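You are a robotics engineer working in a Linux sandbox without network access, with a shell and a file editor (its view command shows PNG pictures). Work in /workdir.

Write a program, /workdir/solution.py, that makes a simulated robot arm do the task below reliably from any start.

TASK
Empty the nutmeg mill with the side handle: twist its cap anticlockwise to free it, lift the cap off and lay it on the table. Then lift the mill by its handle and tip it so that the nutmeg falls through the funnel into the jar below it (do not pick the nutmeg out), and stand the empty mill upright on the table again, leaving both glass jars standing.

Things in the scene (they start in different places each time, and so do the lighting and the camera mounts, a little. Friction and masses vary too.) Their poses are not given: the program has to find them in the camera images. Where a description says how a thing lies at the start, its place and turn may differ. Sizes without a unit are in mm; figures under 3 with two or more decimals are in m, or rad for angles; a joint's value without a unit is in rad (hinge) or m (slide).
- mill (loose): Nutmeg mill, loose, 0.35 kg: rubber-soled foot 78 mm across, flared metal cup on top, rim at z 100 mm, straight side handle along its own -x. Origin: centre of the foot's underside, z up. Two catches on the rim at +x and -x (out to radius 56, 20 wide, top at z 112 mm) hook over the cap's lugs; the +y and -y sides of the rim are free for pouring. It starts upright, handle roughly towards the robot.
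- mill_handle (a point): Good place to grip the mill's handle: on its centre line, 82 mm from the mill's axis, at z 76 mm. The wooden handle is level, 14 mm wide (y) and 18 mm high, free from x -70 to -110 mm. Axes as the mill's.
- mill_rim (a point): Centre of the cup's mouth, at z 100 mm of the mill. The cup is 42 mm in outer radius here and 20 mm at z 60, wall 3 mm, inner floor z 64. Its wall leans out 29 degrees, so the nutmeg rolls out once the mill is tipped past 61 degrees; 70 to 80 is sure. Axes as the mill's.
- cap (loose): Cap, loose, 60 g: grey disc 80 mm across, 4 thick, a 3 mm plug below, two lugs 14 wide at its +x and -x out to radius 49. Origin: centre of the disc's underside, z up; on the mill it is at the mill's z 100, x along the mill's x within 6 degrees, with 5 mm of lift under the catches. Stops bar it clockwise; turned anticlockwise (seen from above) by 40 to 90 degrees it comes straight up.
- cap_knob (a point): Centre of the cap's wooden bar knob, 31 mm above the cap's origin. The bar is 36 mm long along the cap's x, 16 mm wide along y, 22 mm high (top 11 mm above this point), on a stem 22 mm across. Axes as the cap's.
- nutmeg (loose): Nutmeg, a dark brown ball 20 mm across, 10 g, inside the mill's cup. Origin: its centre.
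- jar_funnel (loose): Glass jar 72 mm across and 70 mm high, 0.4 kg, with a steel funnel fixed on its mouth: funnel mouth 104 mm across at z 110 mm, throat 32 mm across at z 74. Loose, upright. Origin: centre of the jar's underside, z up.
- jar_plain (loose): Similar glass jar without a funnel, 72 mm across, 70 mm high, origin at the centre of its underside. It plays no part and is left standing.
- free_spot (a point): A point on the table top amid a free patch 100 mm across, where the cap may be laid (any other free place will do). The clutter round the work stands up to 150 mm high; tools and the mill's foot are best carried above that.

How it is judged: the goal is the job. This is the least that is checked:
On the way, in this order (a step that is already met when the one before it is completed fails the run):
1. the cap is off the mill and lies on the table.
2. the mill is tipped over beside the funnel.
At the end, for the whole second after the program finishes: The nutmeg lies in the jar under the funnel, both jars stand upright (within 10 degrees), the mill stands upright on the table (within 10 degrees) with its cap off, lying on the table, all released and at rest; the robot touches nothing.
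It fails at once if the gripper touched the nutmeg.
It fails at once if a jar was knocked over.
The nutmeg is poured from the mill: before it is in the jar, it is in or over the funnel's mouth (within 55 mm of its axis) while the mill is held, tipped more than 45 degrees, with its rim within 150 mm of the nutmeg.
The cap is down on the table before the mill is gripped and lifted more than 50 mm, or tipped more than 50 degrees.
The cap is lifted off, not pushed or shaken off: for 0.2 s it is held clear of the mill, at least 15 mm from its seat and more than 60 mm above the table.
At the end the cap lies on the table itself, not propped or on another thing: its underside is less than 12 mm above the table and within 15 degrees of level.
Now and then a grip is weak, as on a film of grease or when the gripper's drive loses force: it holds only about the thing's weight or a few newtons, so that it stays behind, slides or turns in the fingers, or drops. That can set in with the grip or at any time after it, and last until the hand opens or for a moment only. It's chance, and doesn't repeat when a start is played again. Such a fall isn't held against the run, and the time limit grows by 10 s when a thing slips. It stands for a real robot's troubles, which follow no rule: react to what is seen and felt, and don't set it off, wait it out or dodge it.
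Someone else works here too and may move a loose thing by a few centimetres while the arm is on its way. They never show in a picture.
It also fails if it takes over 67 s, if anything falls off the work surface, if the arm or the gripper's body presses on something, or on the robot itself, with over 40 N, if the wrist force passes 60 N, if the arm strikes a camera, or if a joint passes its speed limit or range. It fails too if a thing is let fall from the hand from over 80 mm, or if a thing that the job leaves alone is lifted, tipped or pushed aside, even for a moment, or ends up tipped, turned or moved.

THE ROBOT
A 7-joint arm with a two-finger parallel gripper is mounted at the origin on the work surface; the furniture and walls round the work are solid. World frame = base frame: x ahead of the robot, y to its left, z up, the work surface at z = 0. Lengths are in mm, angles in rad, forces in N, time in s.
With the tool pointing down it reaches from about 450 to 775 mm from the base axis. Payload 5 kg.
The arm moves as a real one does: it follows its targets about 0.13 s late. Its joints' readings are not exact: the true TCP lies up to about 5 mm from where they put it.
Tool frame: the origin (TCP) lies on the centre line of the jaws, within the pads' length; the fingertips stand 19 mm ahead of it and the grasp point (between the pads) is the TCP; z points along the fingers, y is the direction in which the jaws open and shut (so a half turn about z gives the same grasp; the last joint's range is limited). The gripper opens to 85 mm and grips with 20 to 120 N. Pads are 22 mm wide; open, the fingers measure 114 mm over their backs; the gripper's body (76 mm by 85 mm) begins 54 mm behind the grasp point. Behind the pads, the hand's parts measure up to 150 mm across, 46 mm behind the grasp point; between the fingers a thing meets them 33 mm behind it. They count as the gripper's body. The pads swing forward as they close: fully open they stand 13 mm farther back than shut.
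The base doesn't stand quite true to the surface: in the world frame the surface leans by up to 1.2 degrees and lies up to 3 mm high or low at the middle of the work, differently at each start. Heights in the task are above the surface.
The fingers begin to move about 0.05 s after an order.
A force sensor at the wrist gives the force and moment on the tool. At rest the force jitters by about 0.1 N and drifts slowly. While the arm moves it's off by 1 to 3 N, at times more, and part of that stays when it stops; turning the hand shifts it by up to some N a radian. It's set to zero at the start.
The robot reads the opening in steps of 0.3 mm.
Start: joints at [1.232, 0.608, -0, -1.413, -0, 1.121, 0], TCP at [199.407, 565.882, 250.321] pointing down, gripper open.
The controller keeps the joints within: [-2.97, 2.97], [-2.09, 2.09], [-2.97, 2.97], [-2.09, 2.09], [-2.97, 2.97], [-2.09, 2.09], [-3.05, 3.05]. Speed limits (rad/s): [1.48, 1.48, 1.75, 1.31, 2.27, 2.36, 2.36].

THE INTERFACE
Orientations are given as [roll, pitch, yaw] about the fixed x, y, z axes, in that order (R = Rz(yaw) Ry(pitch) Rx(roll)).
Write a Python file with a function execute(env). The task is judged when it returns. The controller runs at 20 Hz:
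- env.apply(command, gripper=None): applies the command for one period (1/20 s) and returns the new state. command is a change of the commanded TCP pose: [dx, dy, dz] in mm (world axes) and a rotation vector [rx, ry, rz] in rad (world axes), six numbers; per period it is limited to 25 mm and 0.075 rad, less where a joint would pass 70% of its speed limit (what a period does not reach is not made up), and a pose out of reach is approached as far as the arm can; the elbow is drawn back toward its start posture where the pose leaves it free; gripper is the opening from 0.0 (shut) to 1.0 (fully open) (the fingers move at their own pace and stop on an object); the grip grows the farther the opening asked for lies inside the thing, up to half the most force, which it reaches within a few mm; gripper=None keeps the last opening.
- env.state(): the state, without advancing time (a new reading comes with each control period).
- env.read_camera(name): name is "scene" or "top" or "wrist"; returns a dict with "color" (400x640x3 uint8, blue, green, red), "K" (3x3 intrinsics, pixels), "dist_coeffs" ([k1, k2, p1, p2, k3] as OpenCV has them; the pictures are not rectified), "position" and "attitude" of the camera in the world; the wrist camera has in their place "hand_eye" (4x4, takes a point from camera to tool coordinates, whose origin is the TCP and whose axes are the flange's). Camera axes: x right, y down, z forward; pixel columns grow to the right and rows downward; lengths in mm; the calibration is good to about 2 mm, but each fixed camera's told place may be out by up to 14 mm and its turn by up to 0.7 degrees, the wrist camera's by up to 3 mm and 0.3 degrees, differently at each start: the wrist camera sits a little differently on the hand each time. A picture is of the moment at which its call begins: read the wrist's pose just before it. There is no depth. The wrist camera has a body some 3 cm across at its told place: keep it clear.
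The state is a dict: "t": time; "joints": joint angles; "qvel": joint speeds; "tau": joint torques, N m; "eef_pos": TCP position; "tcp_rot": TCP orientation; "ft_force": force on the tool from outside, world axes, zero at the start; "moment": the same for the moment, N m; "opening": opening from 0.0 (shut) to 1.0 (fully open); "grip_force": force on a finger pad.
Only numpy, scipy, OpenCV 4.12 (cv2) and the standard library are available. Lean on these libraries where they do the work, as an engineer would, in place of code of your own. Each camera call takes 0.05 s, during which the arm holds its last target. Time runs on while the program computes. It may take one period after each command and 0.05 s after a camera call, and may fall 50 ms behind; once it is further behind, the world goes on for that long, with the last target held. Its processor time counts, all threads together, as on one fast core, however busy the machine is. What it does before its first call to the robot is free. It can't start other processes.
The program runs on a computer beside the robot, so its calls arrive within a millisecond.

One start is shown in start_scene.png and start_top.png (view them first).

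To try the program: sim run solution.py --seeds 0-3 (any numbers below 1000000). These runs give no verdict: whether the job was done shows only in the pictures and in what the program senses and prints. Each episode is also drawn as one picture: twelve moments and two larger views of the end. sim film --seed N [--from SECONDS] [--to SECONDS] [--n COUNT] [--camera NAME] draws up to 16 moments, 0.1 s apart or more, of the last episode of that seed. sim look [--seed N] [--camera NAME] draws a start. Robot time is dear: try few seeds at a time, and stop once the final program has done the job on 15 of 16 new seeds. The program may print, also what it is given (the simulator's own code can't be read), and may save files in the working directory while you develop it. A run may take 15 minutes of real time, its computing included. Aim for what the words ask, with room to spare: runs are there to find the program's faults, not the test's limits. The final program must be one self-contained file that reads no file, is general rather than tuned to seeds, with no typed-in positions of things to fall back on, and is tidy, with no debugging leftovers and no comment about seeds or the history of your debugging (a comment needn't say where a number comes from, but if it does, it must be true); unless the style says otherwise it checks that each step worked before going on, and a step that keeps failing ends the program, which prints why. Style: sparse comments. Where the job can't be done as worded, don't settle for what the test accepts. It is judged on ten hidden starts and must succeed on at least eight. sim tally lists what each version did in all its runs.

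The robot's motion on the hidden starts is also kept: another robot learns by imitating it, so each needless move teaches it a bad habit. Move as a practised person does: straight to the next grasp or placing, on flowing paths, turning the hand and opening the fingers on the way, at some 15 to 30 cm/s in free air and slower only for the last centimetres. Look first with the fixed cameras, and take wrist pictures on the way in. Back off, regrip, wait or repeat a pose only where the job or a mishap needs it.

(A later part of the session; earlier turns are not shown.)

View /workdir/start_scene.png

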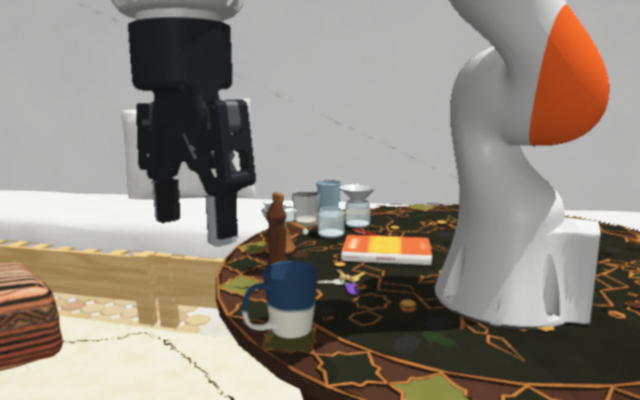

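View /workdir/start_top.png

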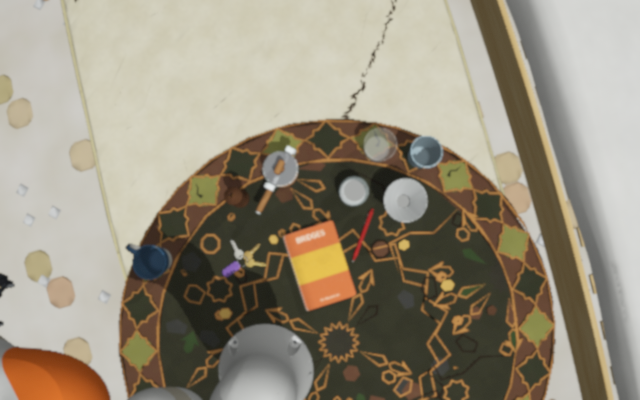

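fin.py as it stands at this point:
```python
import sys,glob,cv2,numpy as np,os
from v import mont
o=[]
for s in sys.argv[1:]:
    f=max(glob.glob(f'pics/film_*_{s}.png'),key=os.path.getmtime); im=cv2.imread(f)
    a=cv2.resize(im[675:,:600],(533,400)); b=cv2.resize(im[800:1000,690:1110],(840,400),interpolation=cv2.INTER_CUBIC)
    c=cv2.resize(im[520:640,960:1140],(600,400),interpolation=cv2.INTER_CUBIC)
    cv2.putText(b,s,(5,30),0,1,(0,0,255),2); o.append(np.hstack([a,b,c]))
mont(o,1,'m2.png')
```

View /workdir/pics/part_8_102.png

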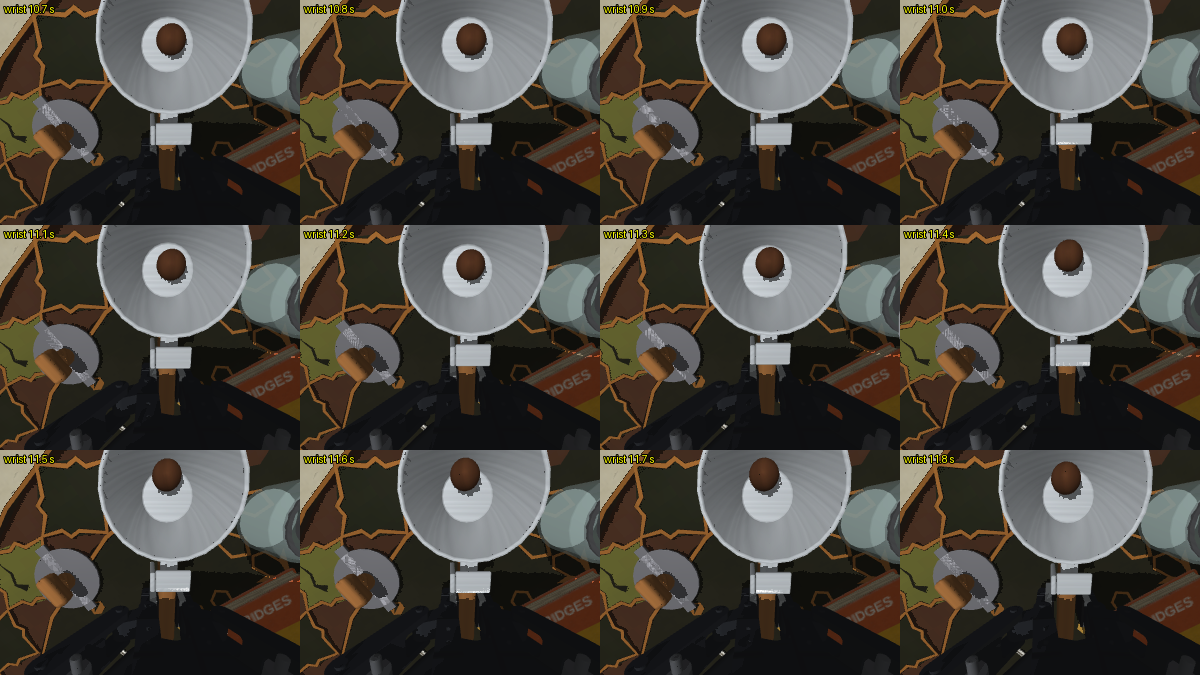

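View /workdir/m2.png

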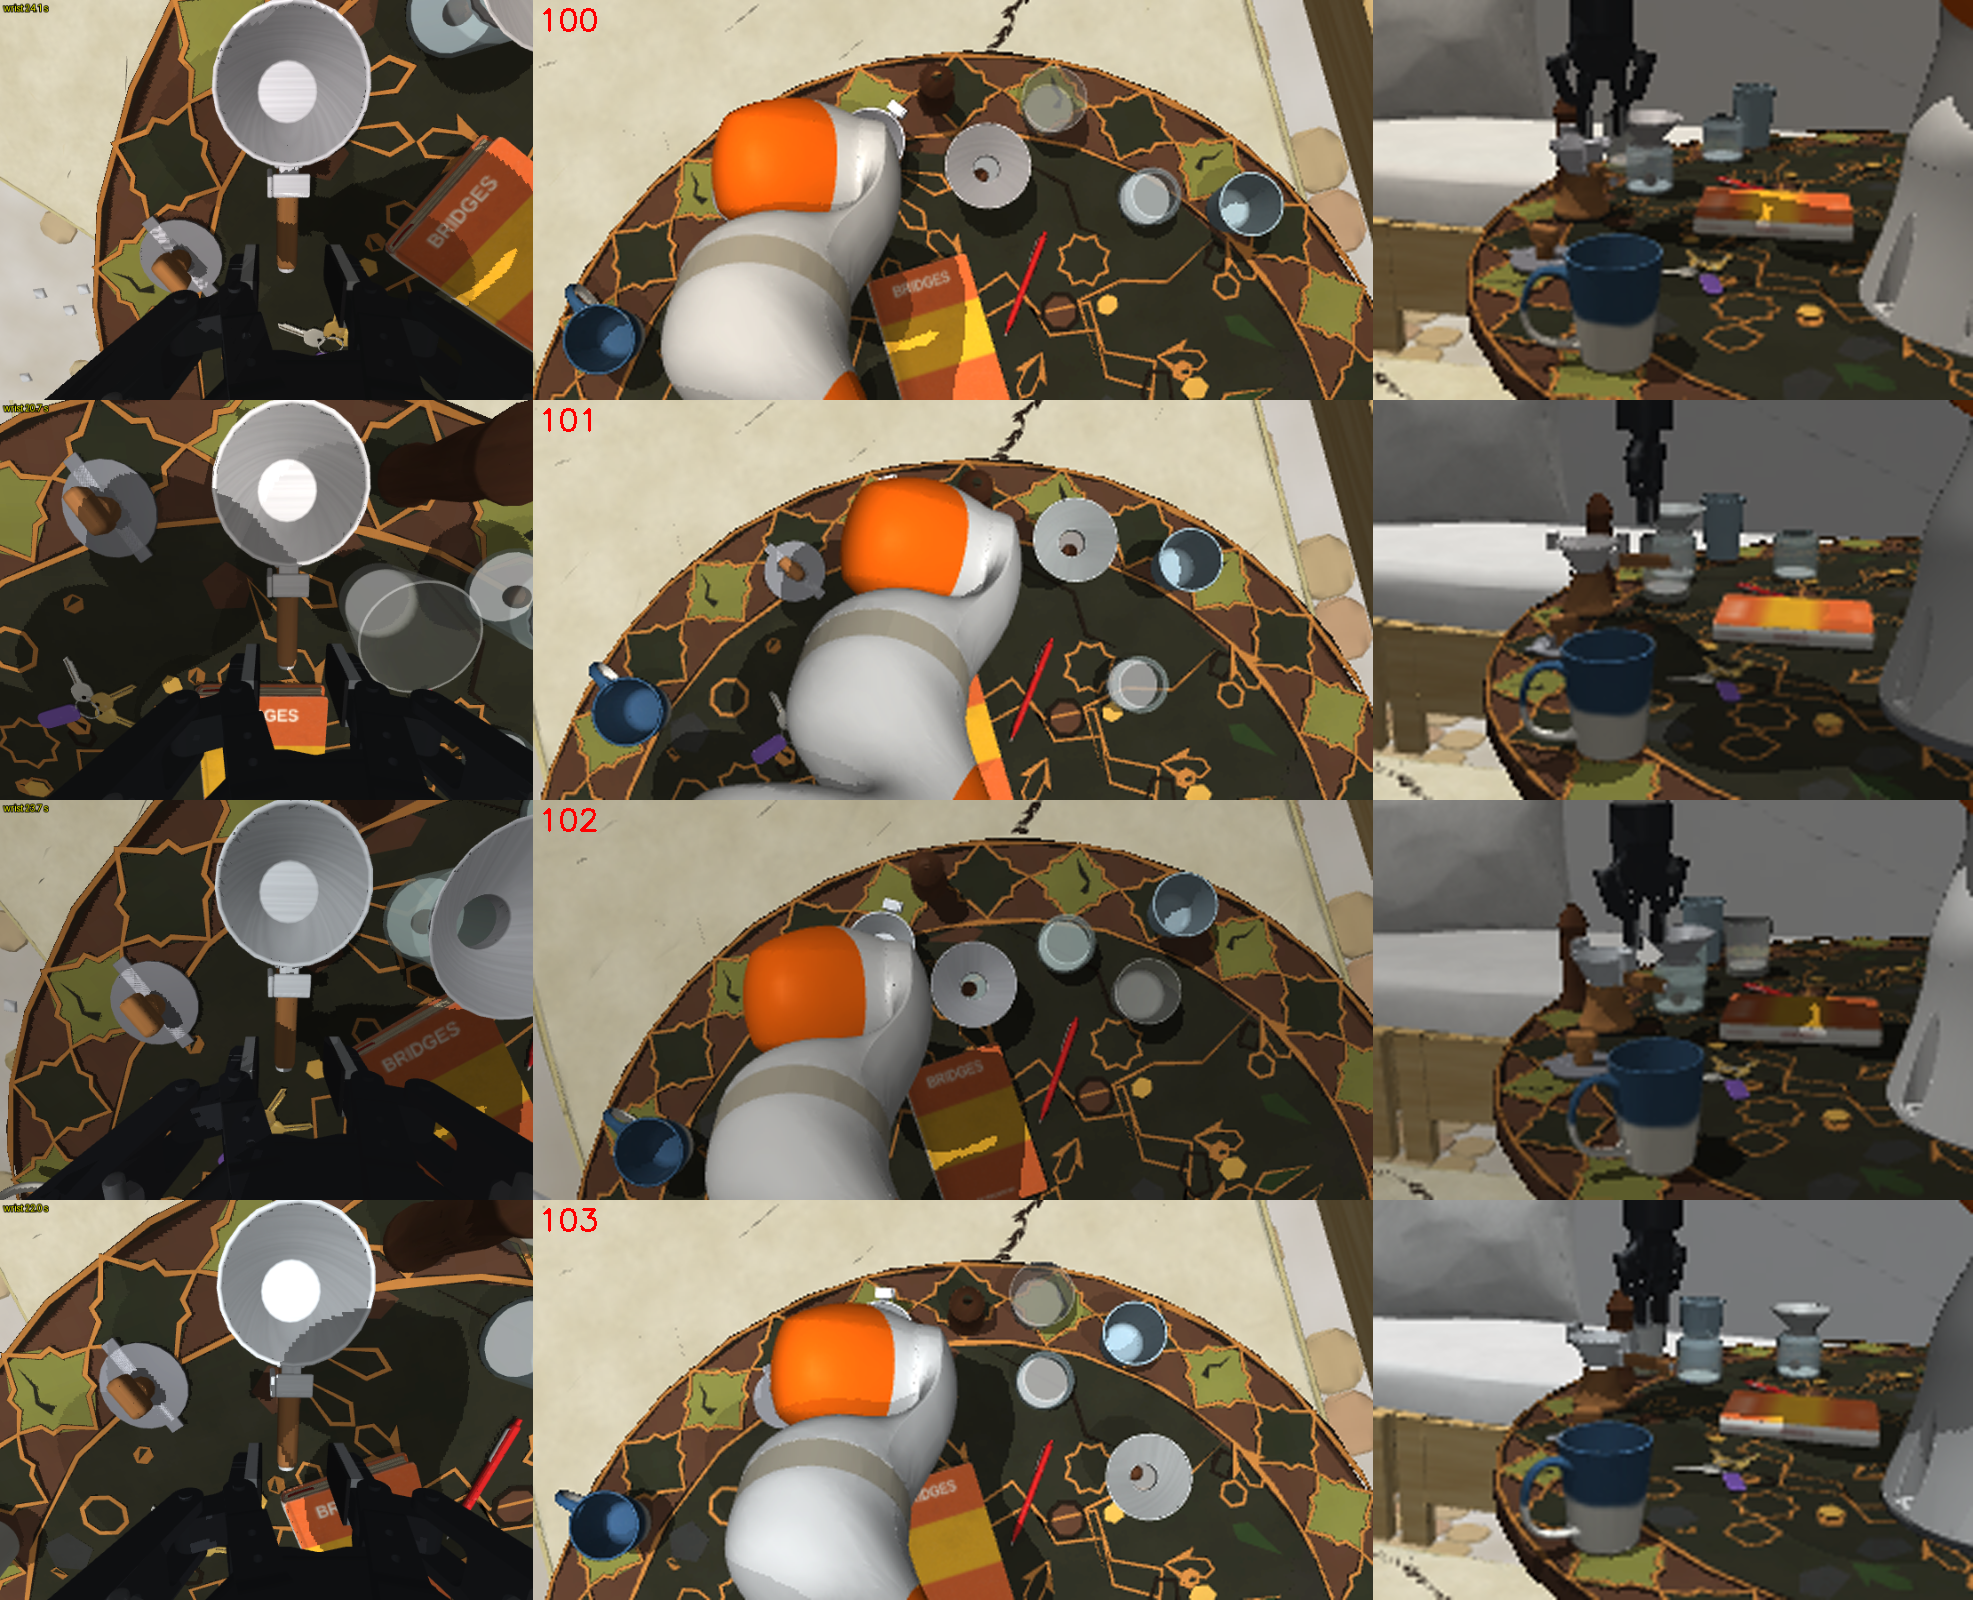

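```bash
cd /workdir; sim run solution.py --seeds 104-107 | grep -v -e drawn -e printed | sed 's/peaks (.*limit)//'; sim tally | tail -1; python3 fin.py 104 105 106 107
```

View /workdir/m2.png

```text
seed 104: ran (21.6 s)
  : {'wrist_N': 16.23, 'joint_speed': 0.59}
    Done: cap on the table, cup emptied over the funnel, mill standing.
seed 105: ran (22.4 s)
  : {'wrist_N': 11.16, 'joint_speed': 0.53}
    Done: cap on the table, cup emptied over the funnel, mill standing.
seed 106: ran (22.1 s)
  : {'wrist_N': 14.4, 'joint_speed': 0.7}
    Done: cap on the table, cup emptied over the funnel, mill standing.
seed 107: ran (20.5 s)
  : {'wrist_N': 9.77, 'joint_speed': 0.55}
    Done: cap on the table, cup emptied over the funnel, mill standing.
4 run
version 14, solution.py as it stands: 8 runs, on seeds 100-107; peak wrist force 16 N, highest fall 46 mm, largest shift of a thing to be left alone 0 mm
```

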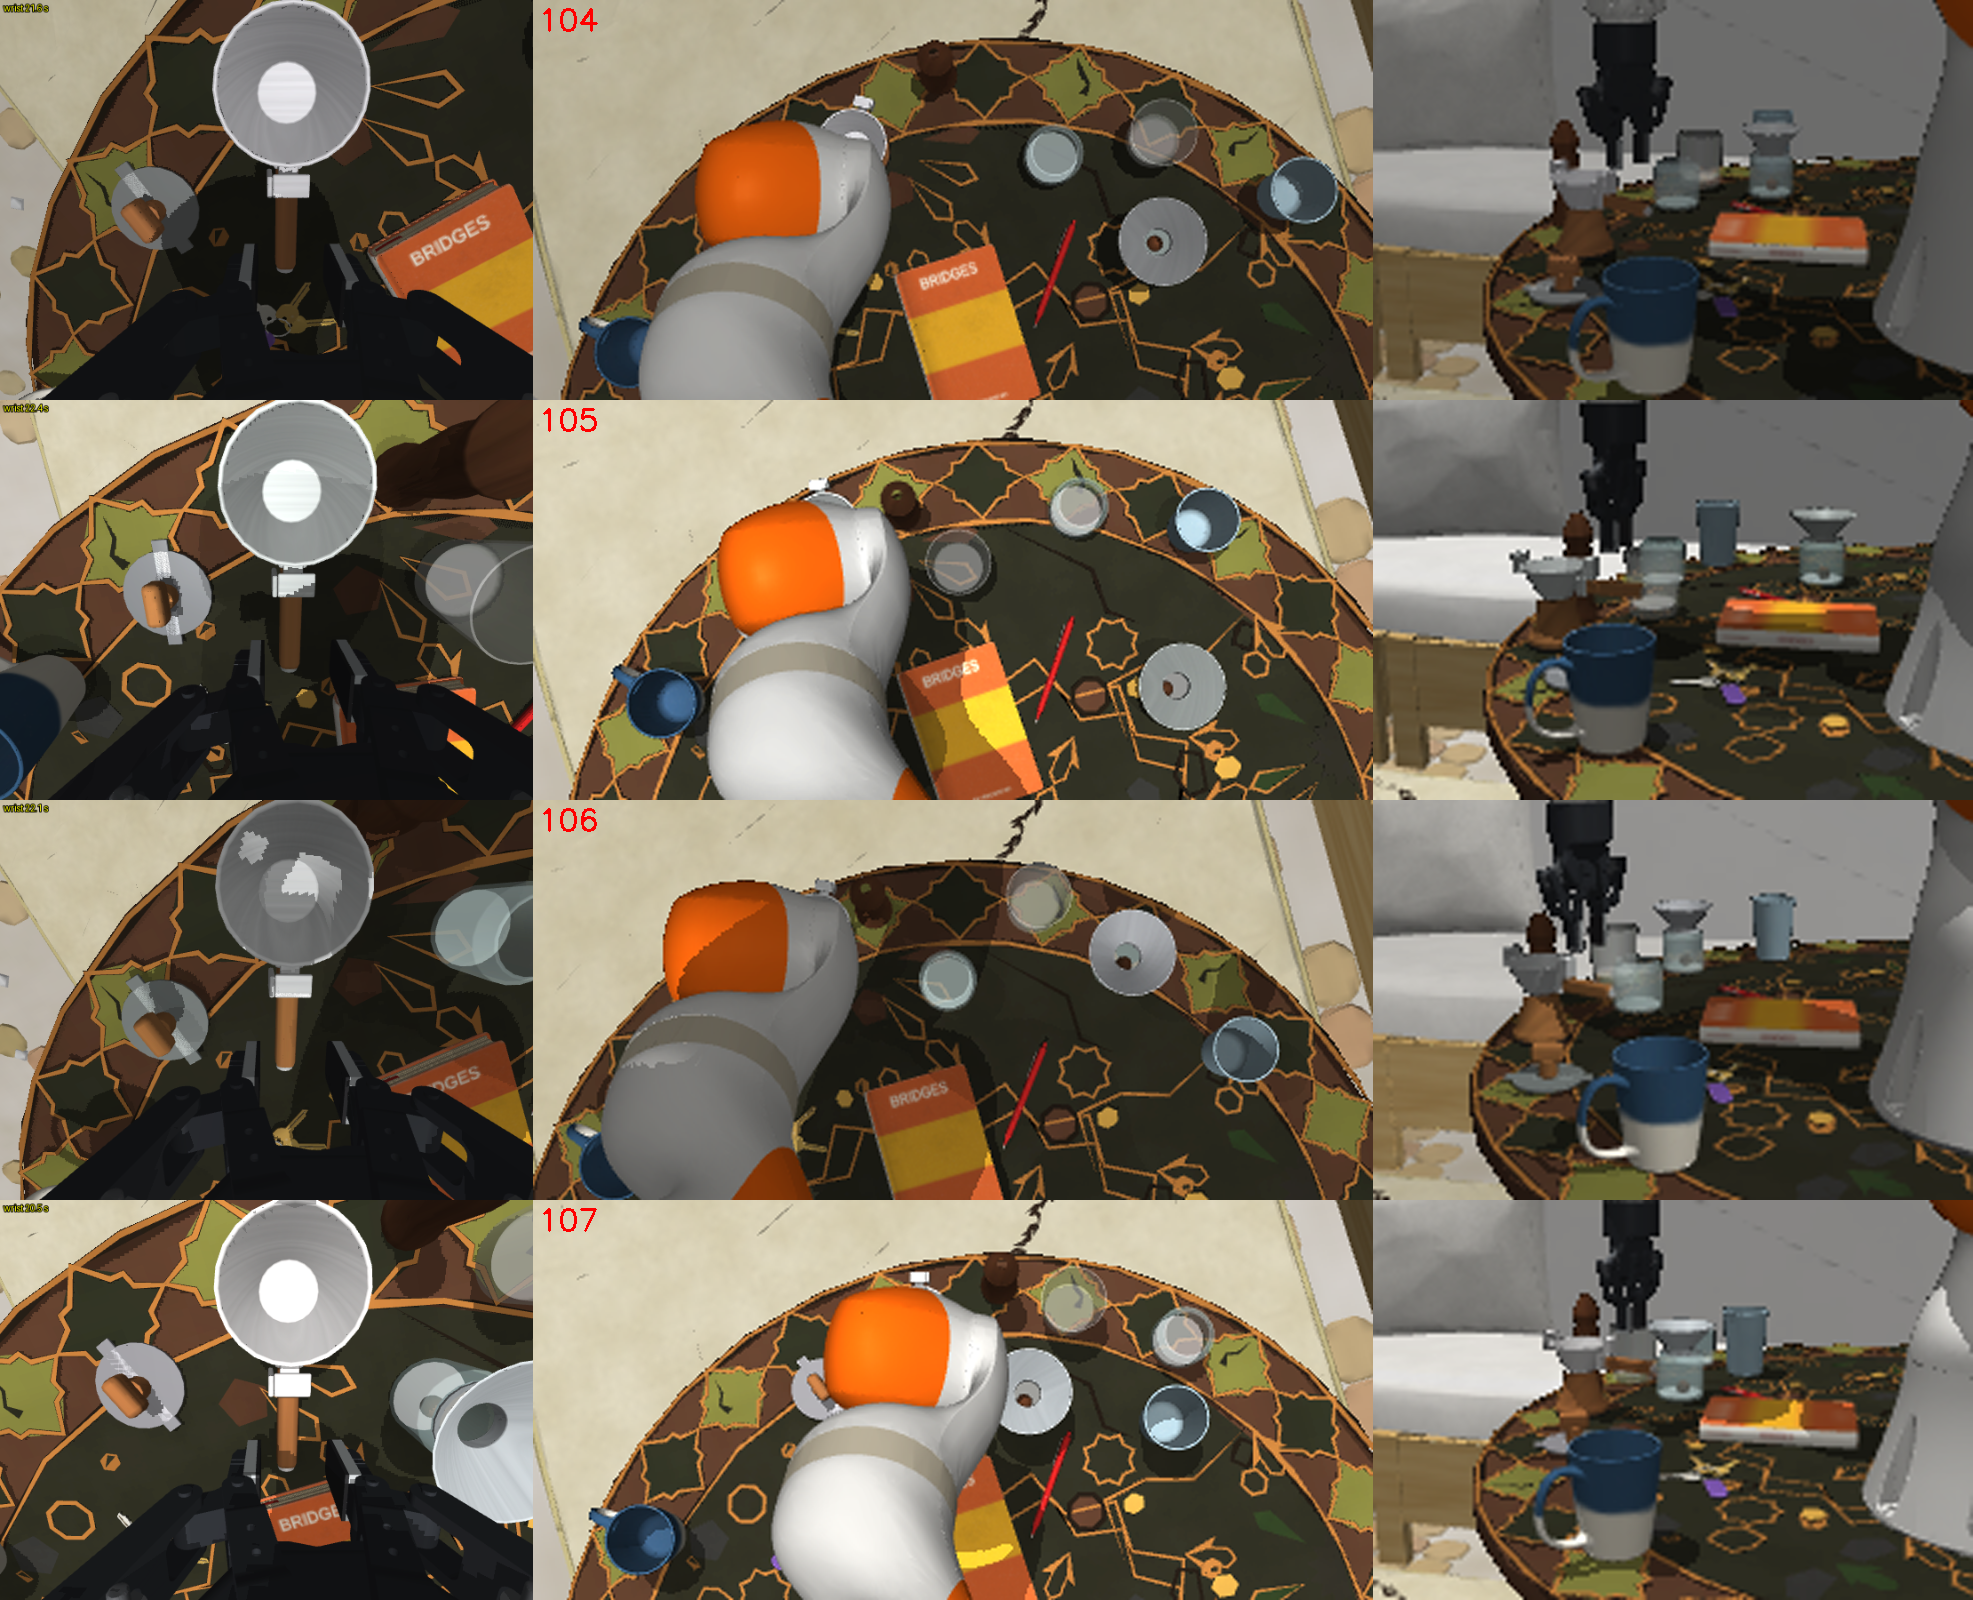

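```bash
cd /workdir; sim run solution.py --seeds 108-111 | grep -v -e drawn -e printed | sed 's/peaks (.*limit)//'; sim tally | tail -1; python3 fin.py 108 109 110 111
```

View /workdir/m2.png

```text
seed 108: ran (22.65 s)
  : {'wrist_N': 12.37, 'joint_speed': 0.54}; upsets: ['jar_funnel was moved 27 mm at 14.5 s']
    Done: cap on the table, cup emptied over the funnel, mill standing.
seed 109: ran (26.65 s)
  : {'wrist_N': 10.24, 'joint_speed': 0.7}
    Mishap at 11.3 s: the mill slipped.
    Done: cap on the table, cup emptied over the funnel, mill standing.
seed 110: ran (20.3 s)
  : {'wrist_N': 12.46, 'joint_speed': 0.54}
    Done: cap on the table, cup emptied over the funnel, mill standing.
seed 111: ran (22.2 s, 0.05 s of it while the program computed)
  : {'wrist_N': 9.18, 'joint_speed': 0.55}
    Done: cap on the table, cup emptied over the funnel, mill standing.
4 run
version 14, solution.py as it stands: 12 runs, on seeds 100-111; peak wrist force 16 N, highest fall 46 mm, largest shift of a thing to be left alone 0 mm
```

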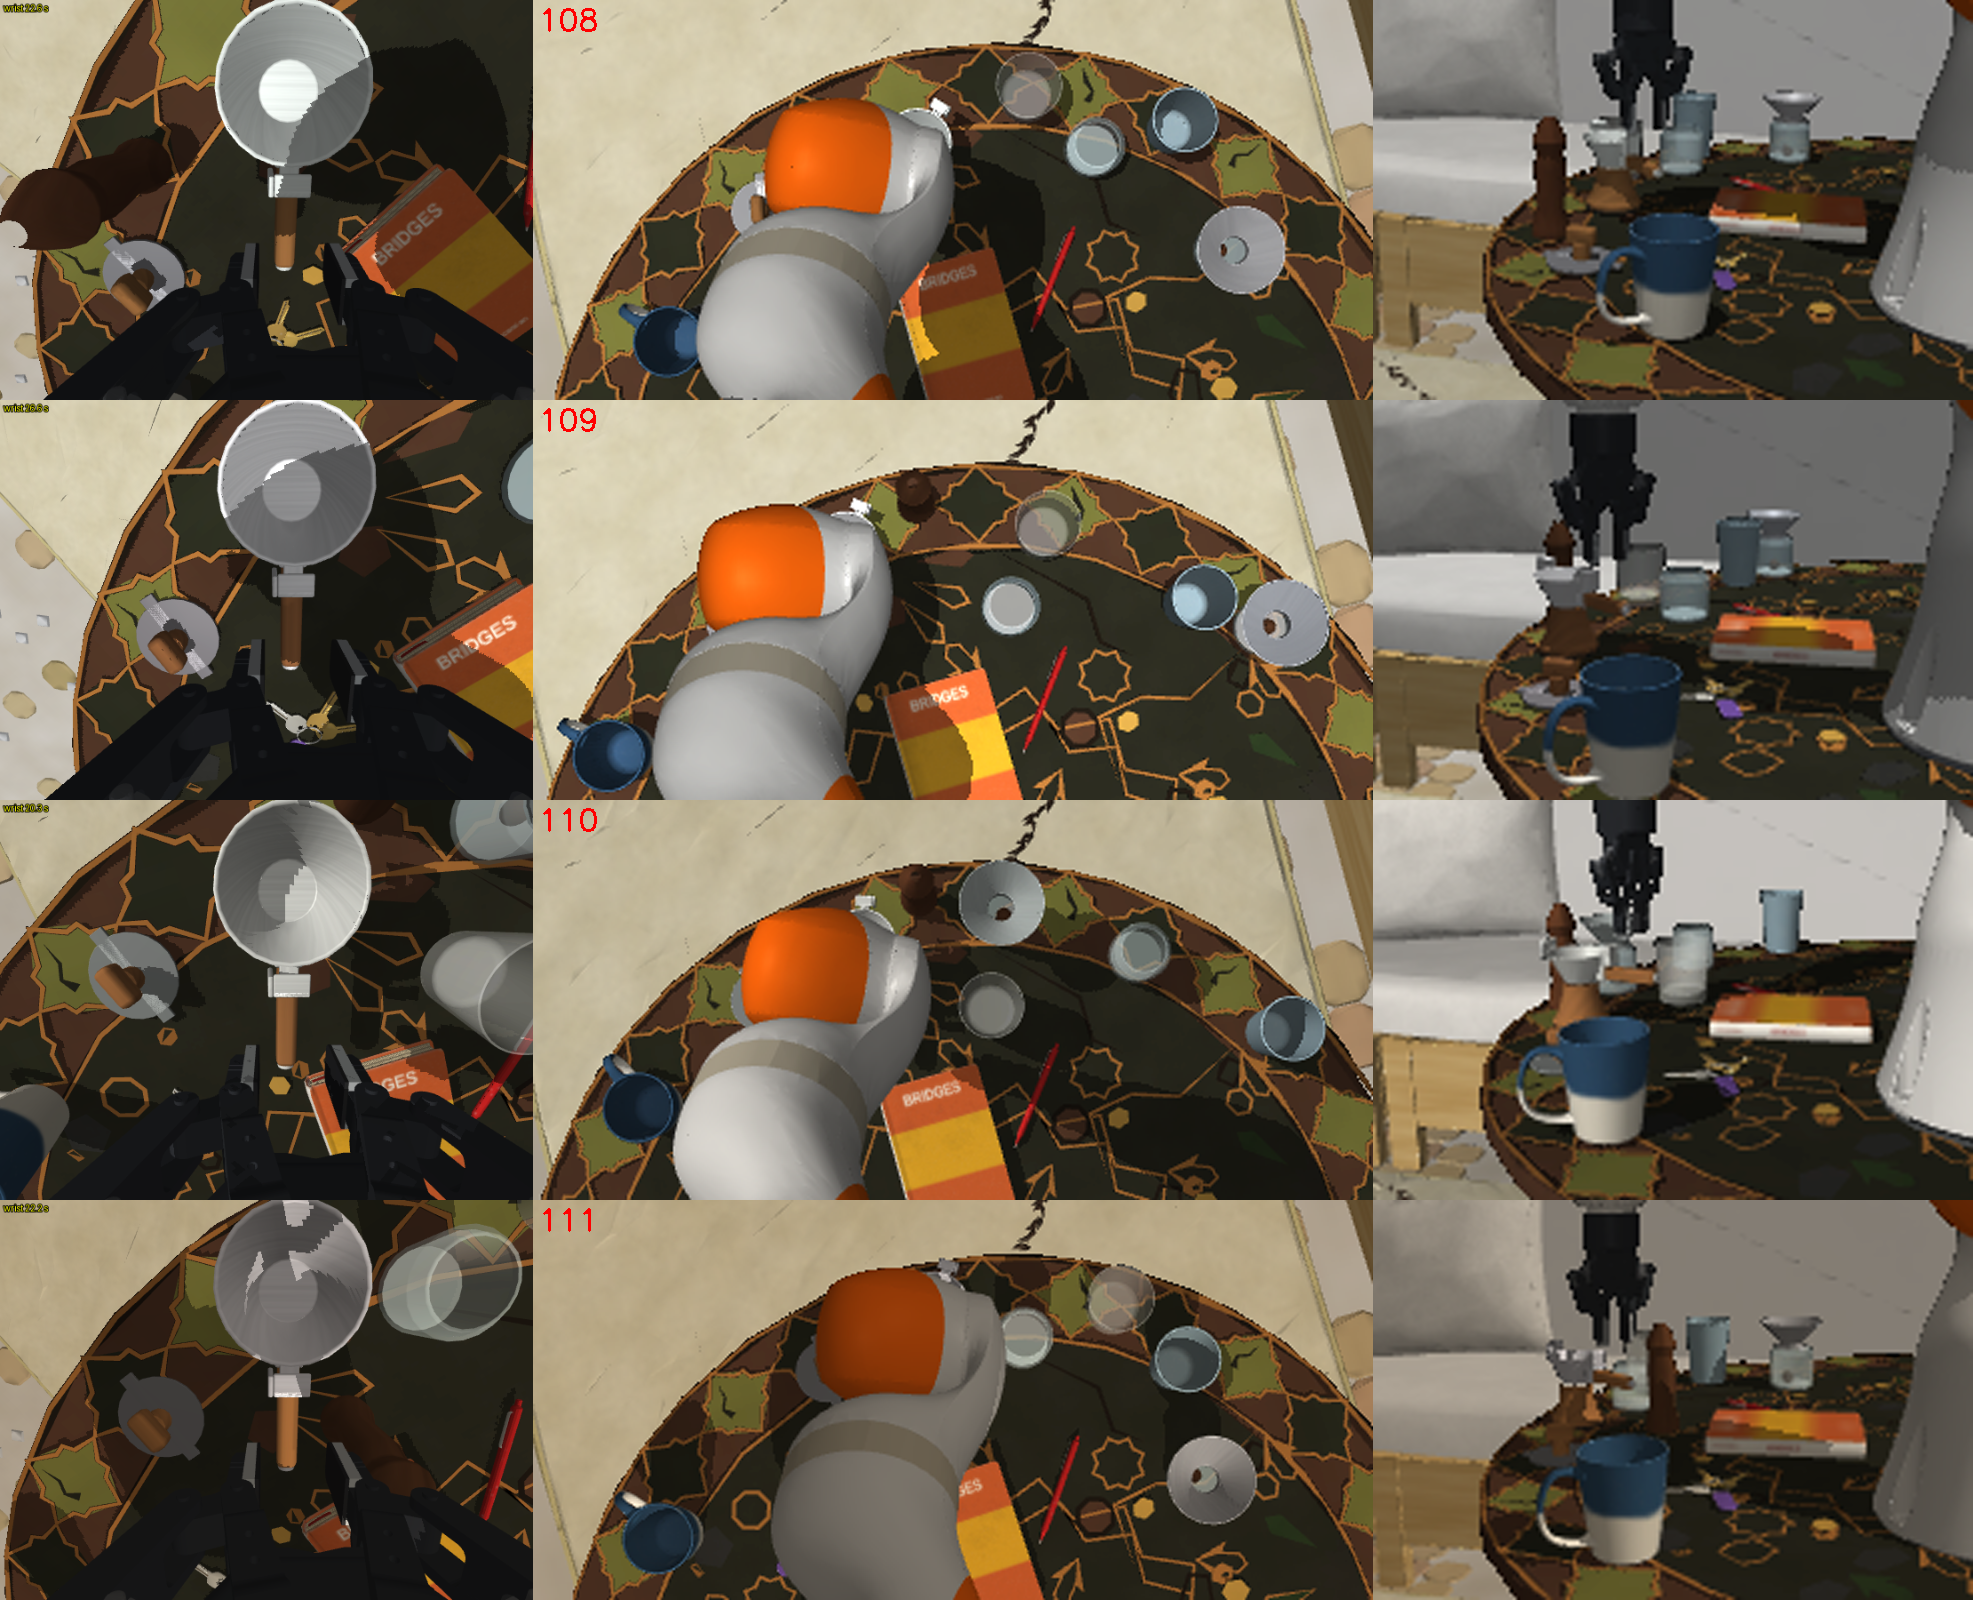

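```bash
cd /workdir; sim run solution.py --seeds 112-115 | grep -v -e drawn -e printed | sed 's/peaks (.*limit)//'; sim tally; python3 fin.py 112 113 114 115
```

View /workdir/m2.png

```text
seed 112: ran (22.8 s)
  : {'wrist_N': 8.49, 'joint_speed': 0.6}
    Done: cap on the table, cup emptied over the funnel, mill standing.
seed 113: ran (24.96 s, 0.06 s of it while the program computed)
  : {'wrist_N': 11.32, 'joint_speed': 0.51}
    Mishap at 11.2 s: the mill slipped.
    Done: cap on the table, cup emptied over the funnel, mill standing.
seed 114: ran (23.7 s)
  : {'wrist_N': 20.3, 'joint_speed': 0.57}
    Mishap at 18.4 s: the mill turned in the fingers.
    Done: cap on the table, cup emptied over the funnel, mill standing.
seed 115: stopped at 10.34 s: the arm or the gripper's body pressed on something with over 40 N (gripper body on jar_funnel_c44) (10.34 s, 0.05 s of it while the program computed)
  : {'wrist_N': 63.01, 'joint_speed': 0.52}
4 run
versions 1-2: 5 runs
version 3, dev.py: 1 runs, on seeds 1; peak wrist force 73 N, highest fall 2 mm, largest shift of a thing to be left alone 0 mm
version 4, dev.py: 1 runs, on seeds 1; peak wrist force 15 N, highest fall 0 mm, largest shift of a thing to be left alone 0 mm
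version 5, dev.py: 1 runs, on seeds 1; peak wrist force 10 N, highest fall 41 mm, largest shift of a thing to be left alone 0 mm
version 6, dev.py: 3 runs, on seeds 0,2-3; peak wrist force 65 N, highest fall 71 mm, largest shift of a thing to be left alone 5 mm
version 7, dev.py: 4 runs, on seeds 3-6; peak wrist force 25 N, highest fall 75 mm, largest shift of a thing to be left alone 0 mm
version 8, dev.py: 6 runs, on seeds 4-5,7-10; peak wrist force 26 N, highest fall 52 mm, largest shift of a thing to be left alone 0 mm
version 9, dev.py: 6 runs, on seeds 11-16; peak wrist force 60 N, highest fall 88 mm, largest shift of a thing to be left alone 0 mm
version 10, dev.py: 6 runs, on seeds 17-22; peak wrist force 34 N, highest fall 46 mm, largest shift of a thing to be left alone 0 mm
version 11, dev.py: 4 runs, on seeds 23-26; peak wrist force 69 N, highest fall 57 mm, largest shift of a thing to be left alone 0 mm
version 12, dev.py: 1 runs, on seeds 26; peak wrist force 12 N, highest fall 34 mm, largest shift of a thing to be left alone 0 mm
version 13, dev.py: 2 runs, on seeds 23,27; peak wrist force 20 N, highest fall 40 mm, largest shift of a thing to be left alone 0 mm
version 14, solution.py as it stands: 16 runs, on seeds 100-115; peak wrist force 63 N, highest fall 46 mm, largest shift of a thing to be left alone 0 mm
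```

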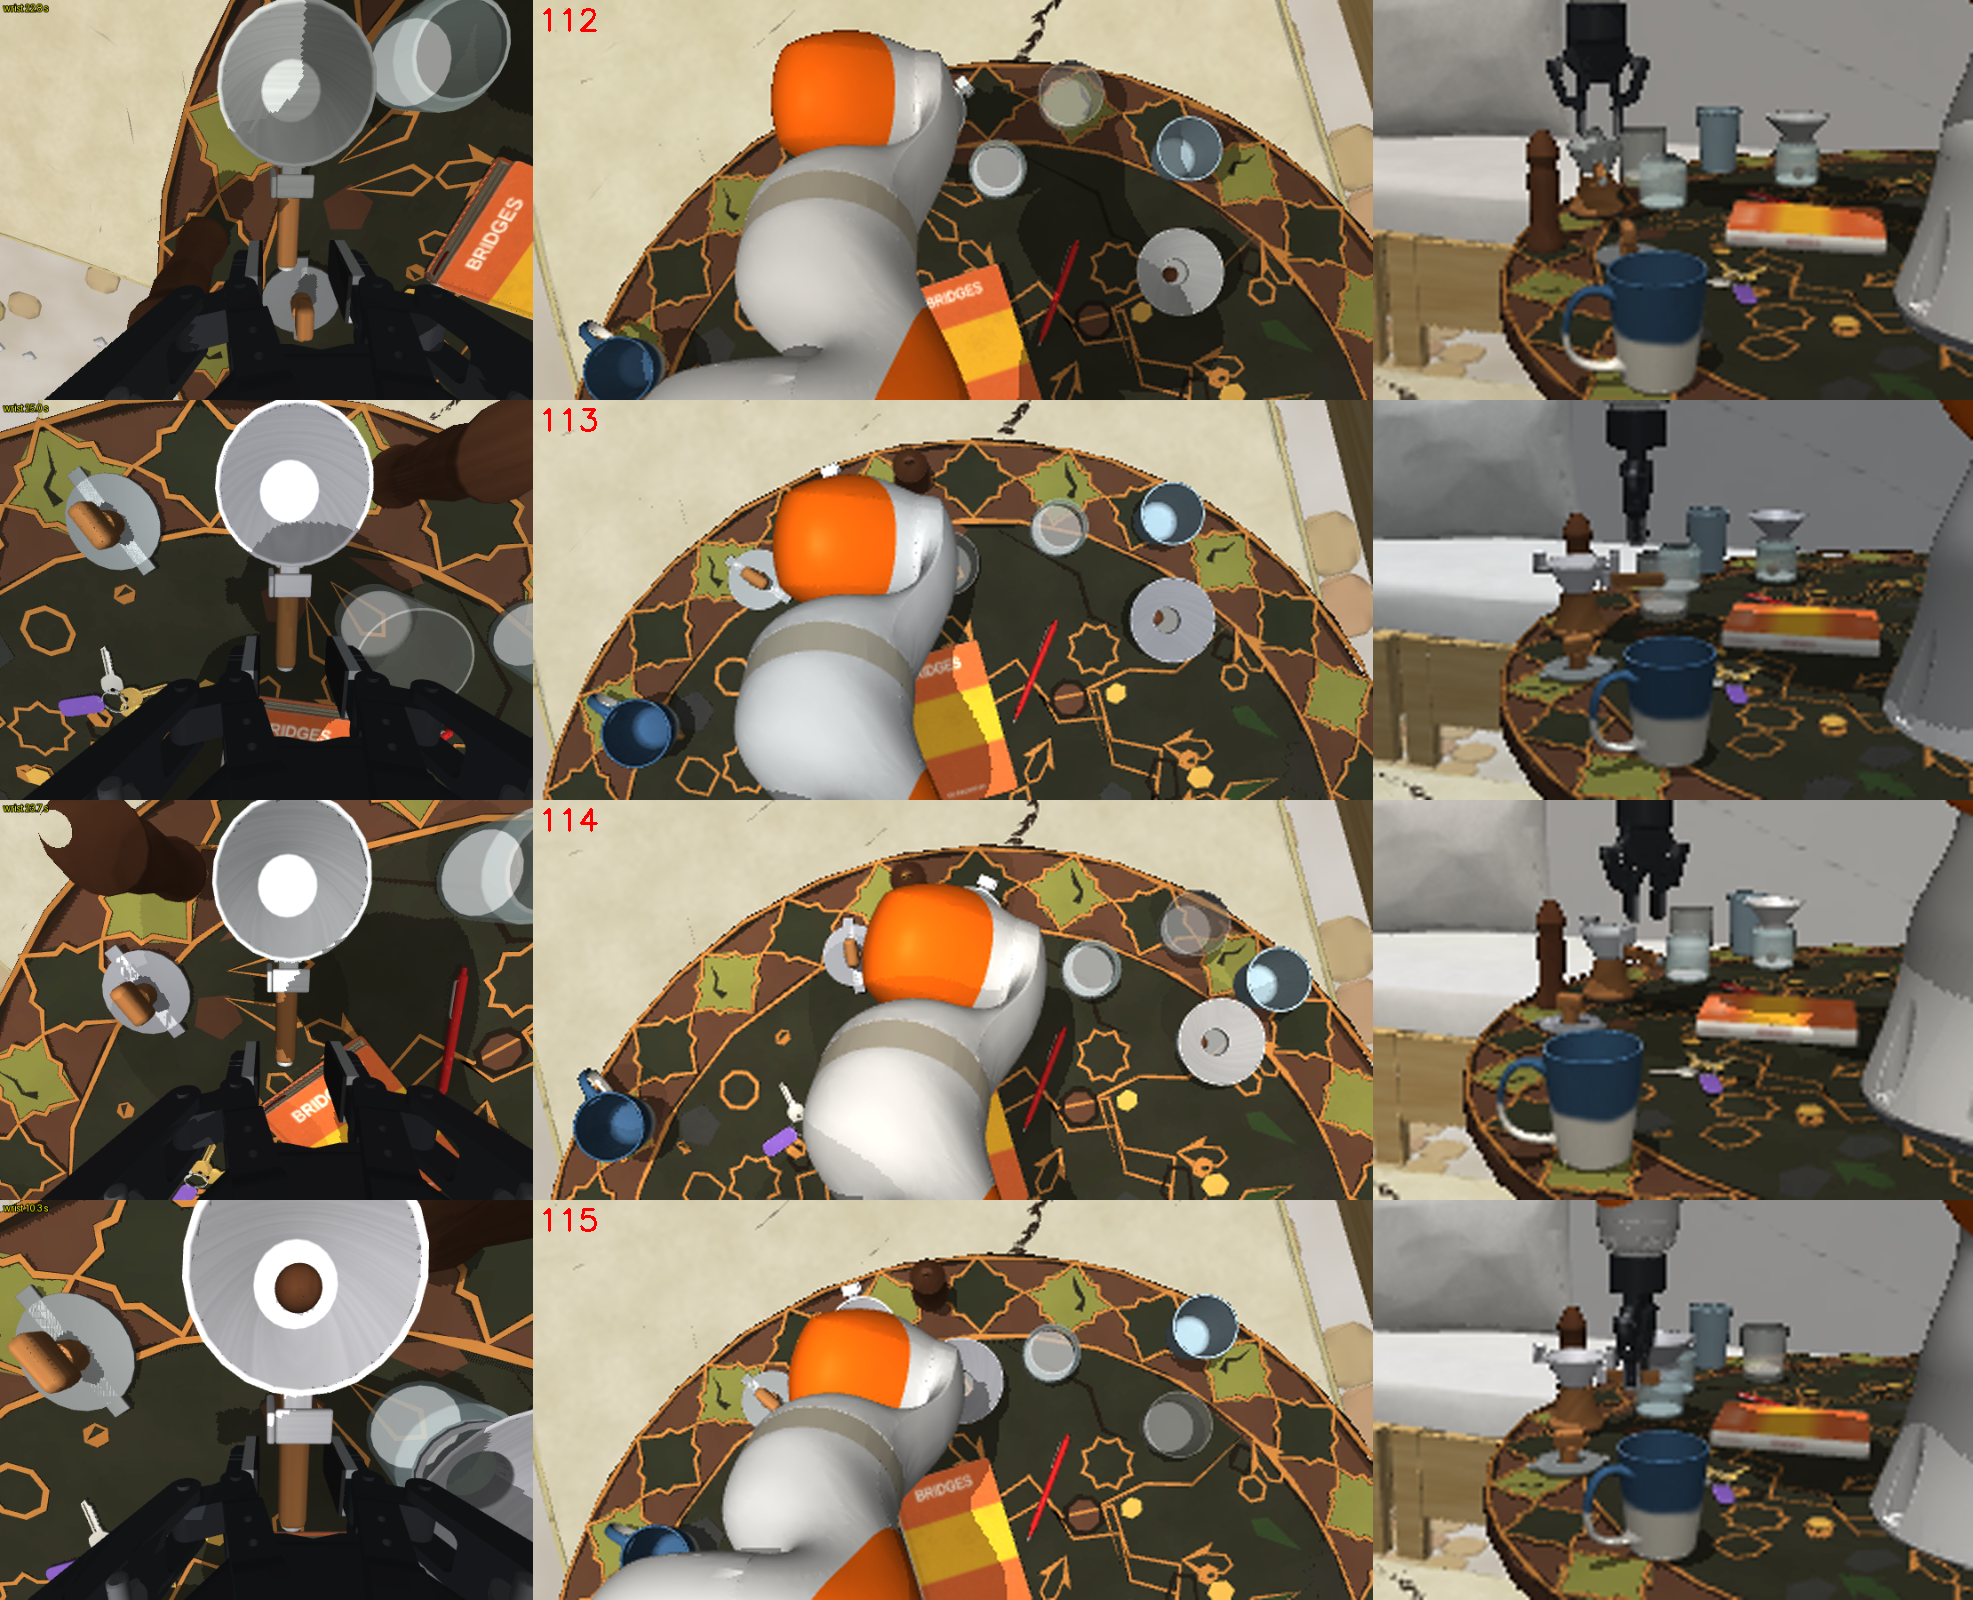

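```bash
cd /workdir; sim film --seed 115 --from 9.2 --to 10.3 --n 8 --camera wrist; cp $(ls -t pics/part_*_115.png | head -1) m.png; grep -nE 'DBG|seed|open\(|pickle' solution.py; grep -n '^import\|^from' solution.py
```

View /workdir/m.png

```text
picture: /workdir/pics/part_9_115.png
2:from collections import deque
3:from itertools import product
5:import cv2
6:import numpy as np
7:from scipy.ndimage import maximum_filter
8:from scipy.optimize import least_squares
9:from scipy.spatial.transform import Rotation
```

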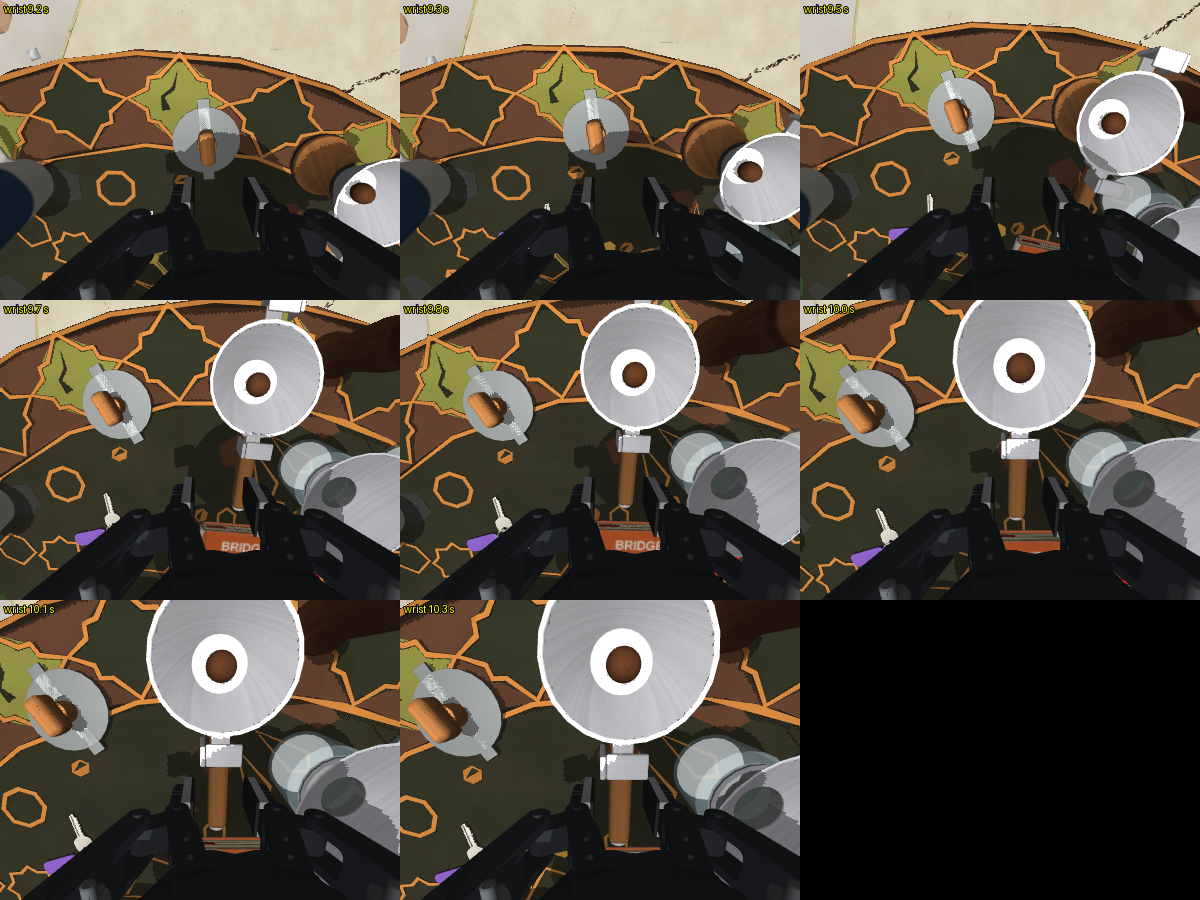

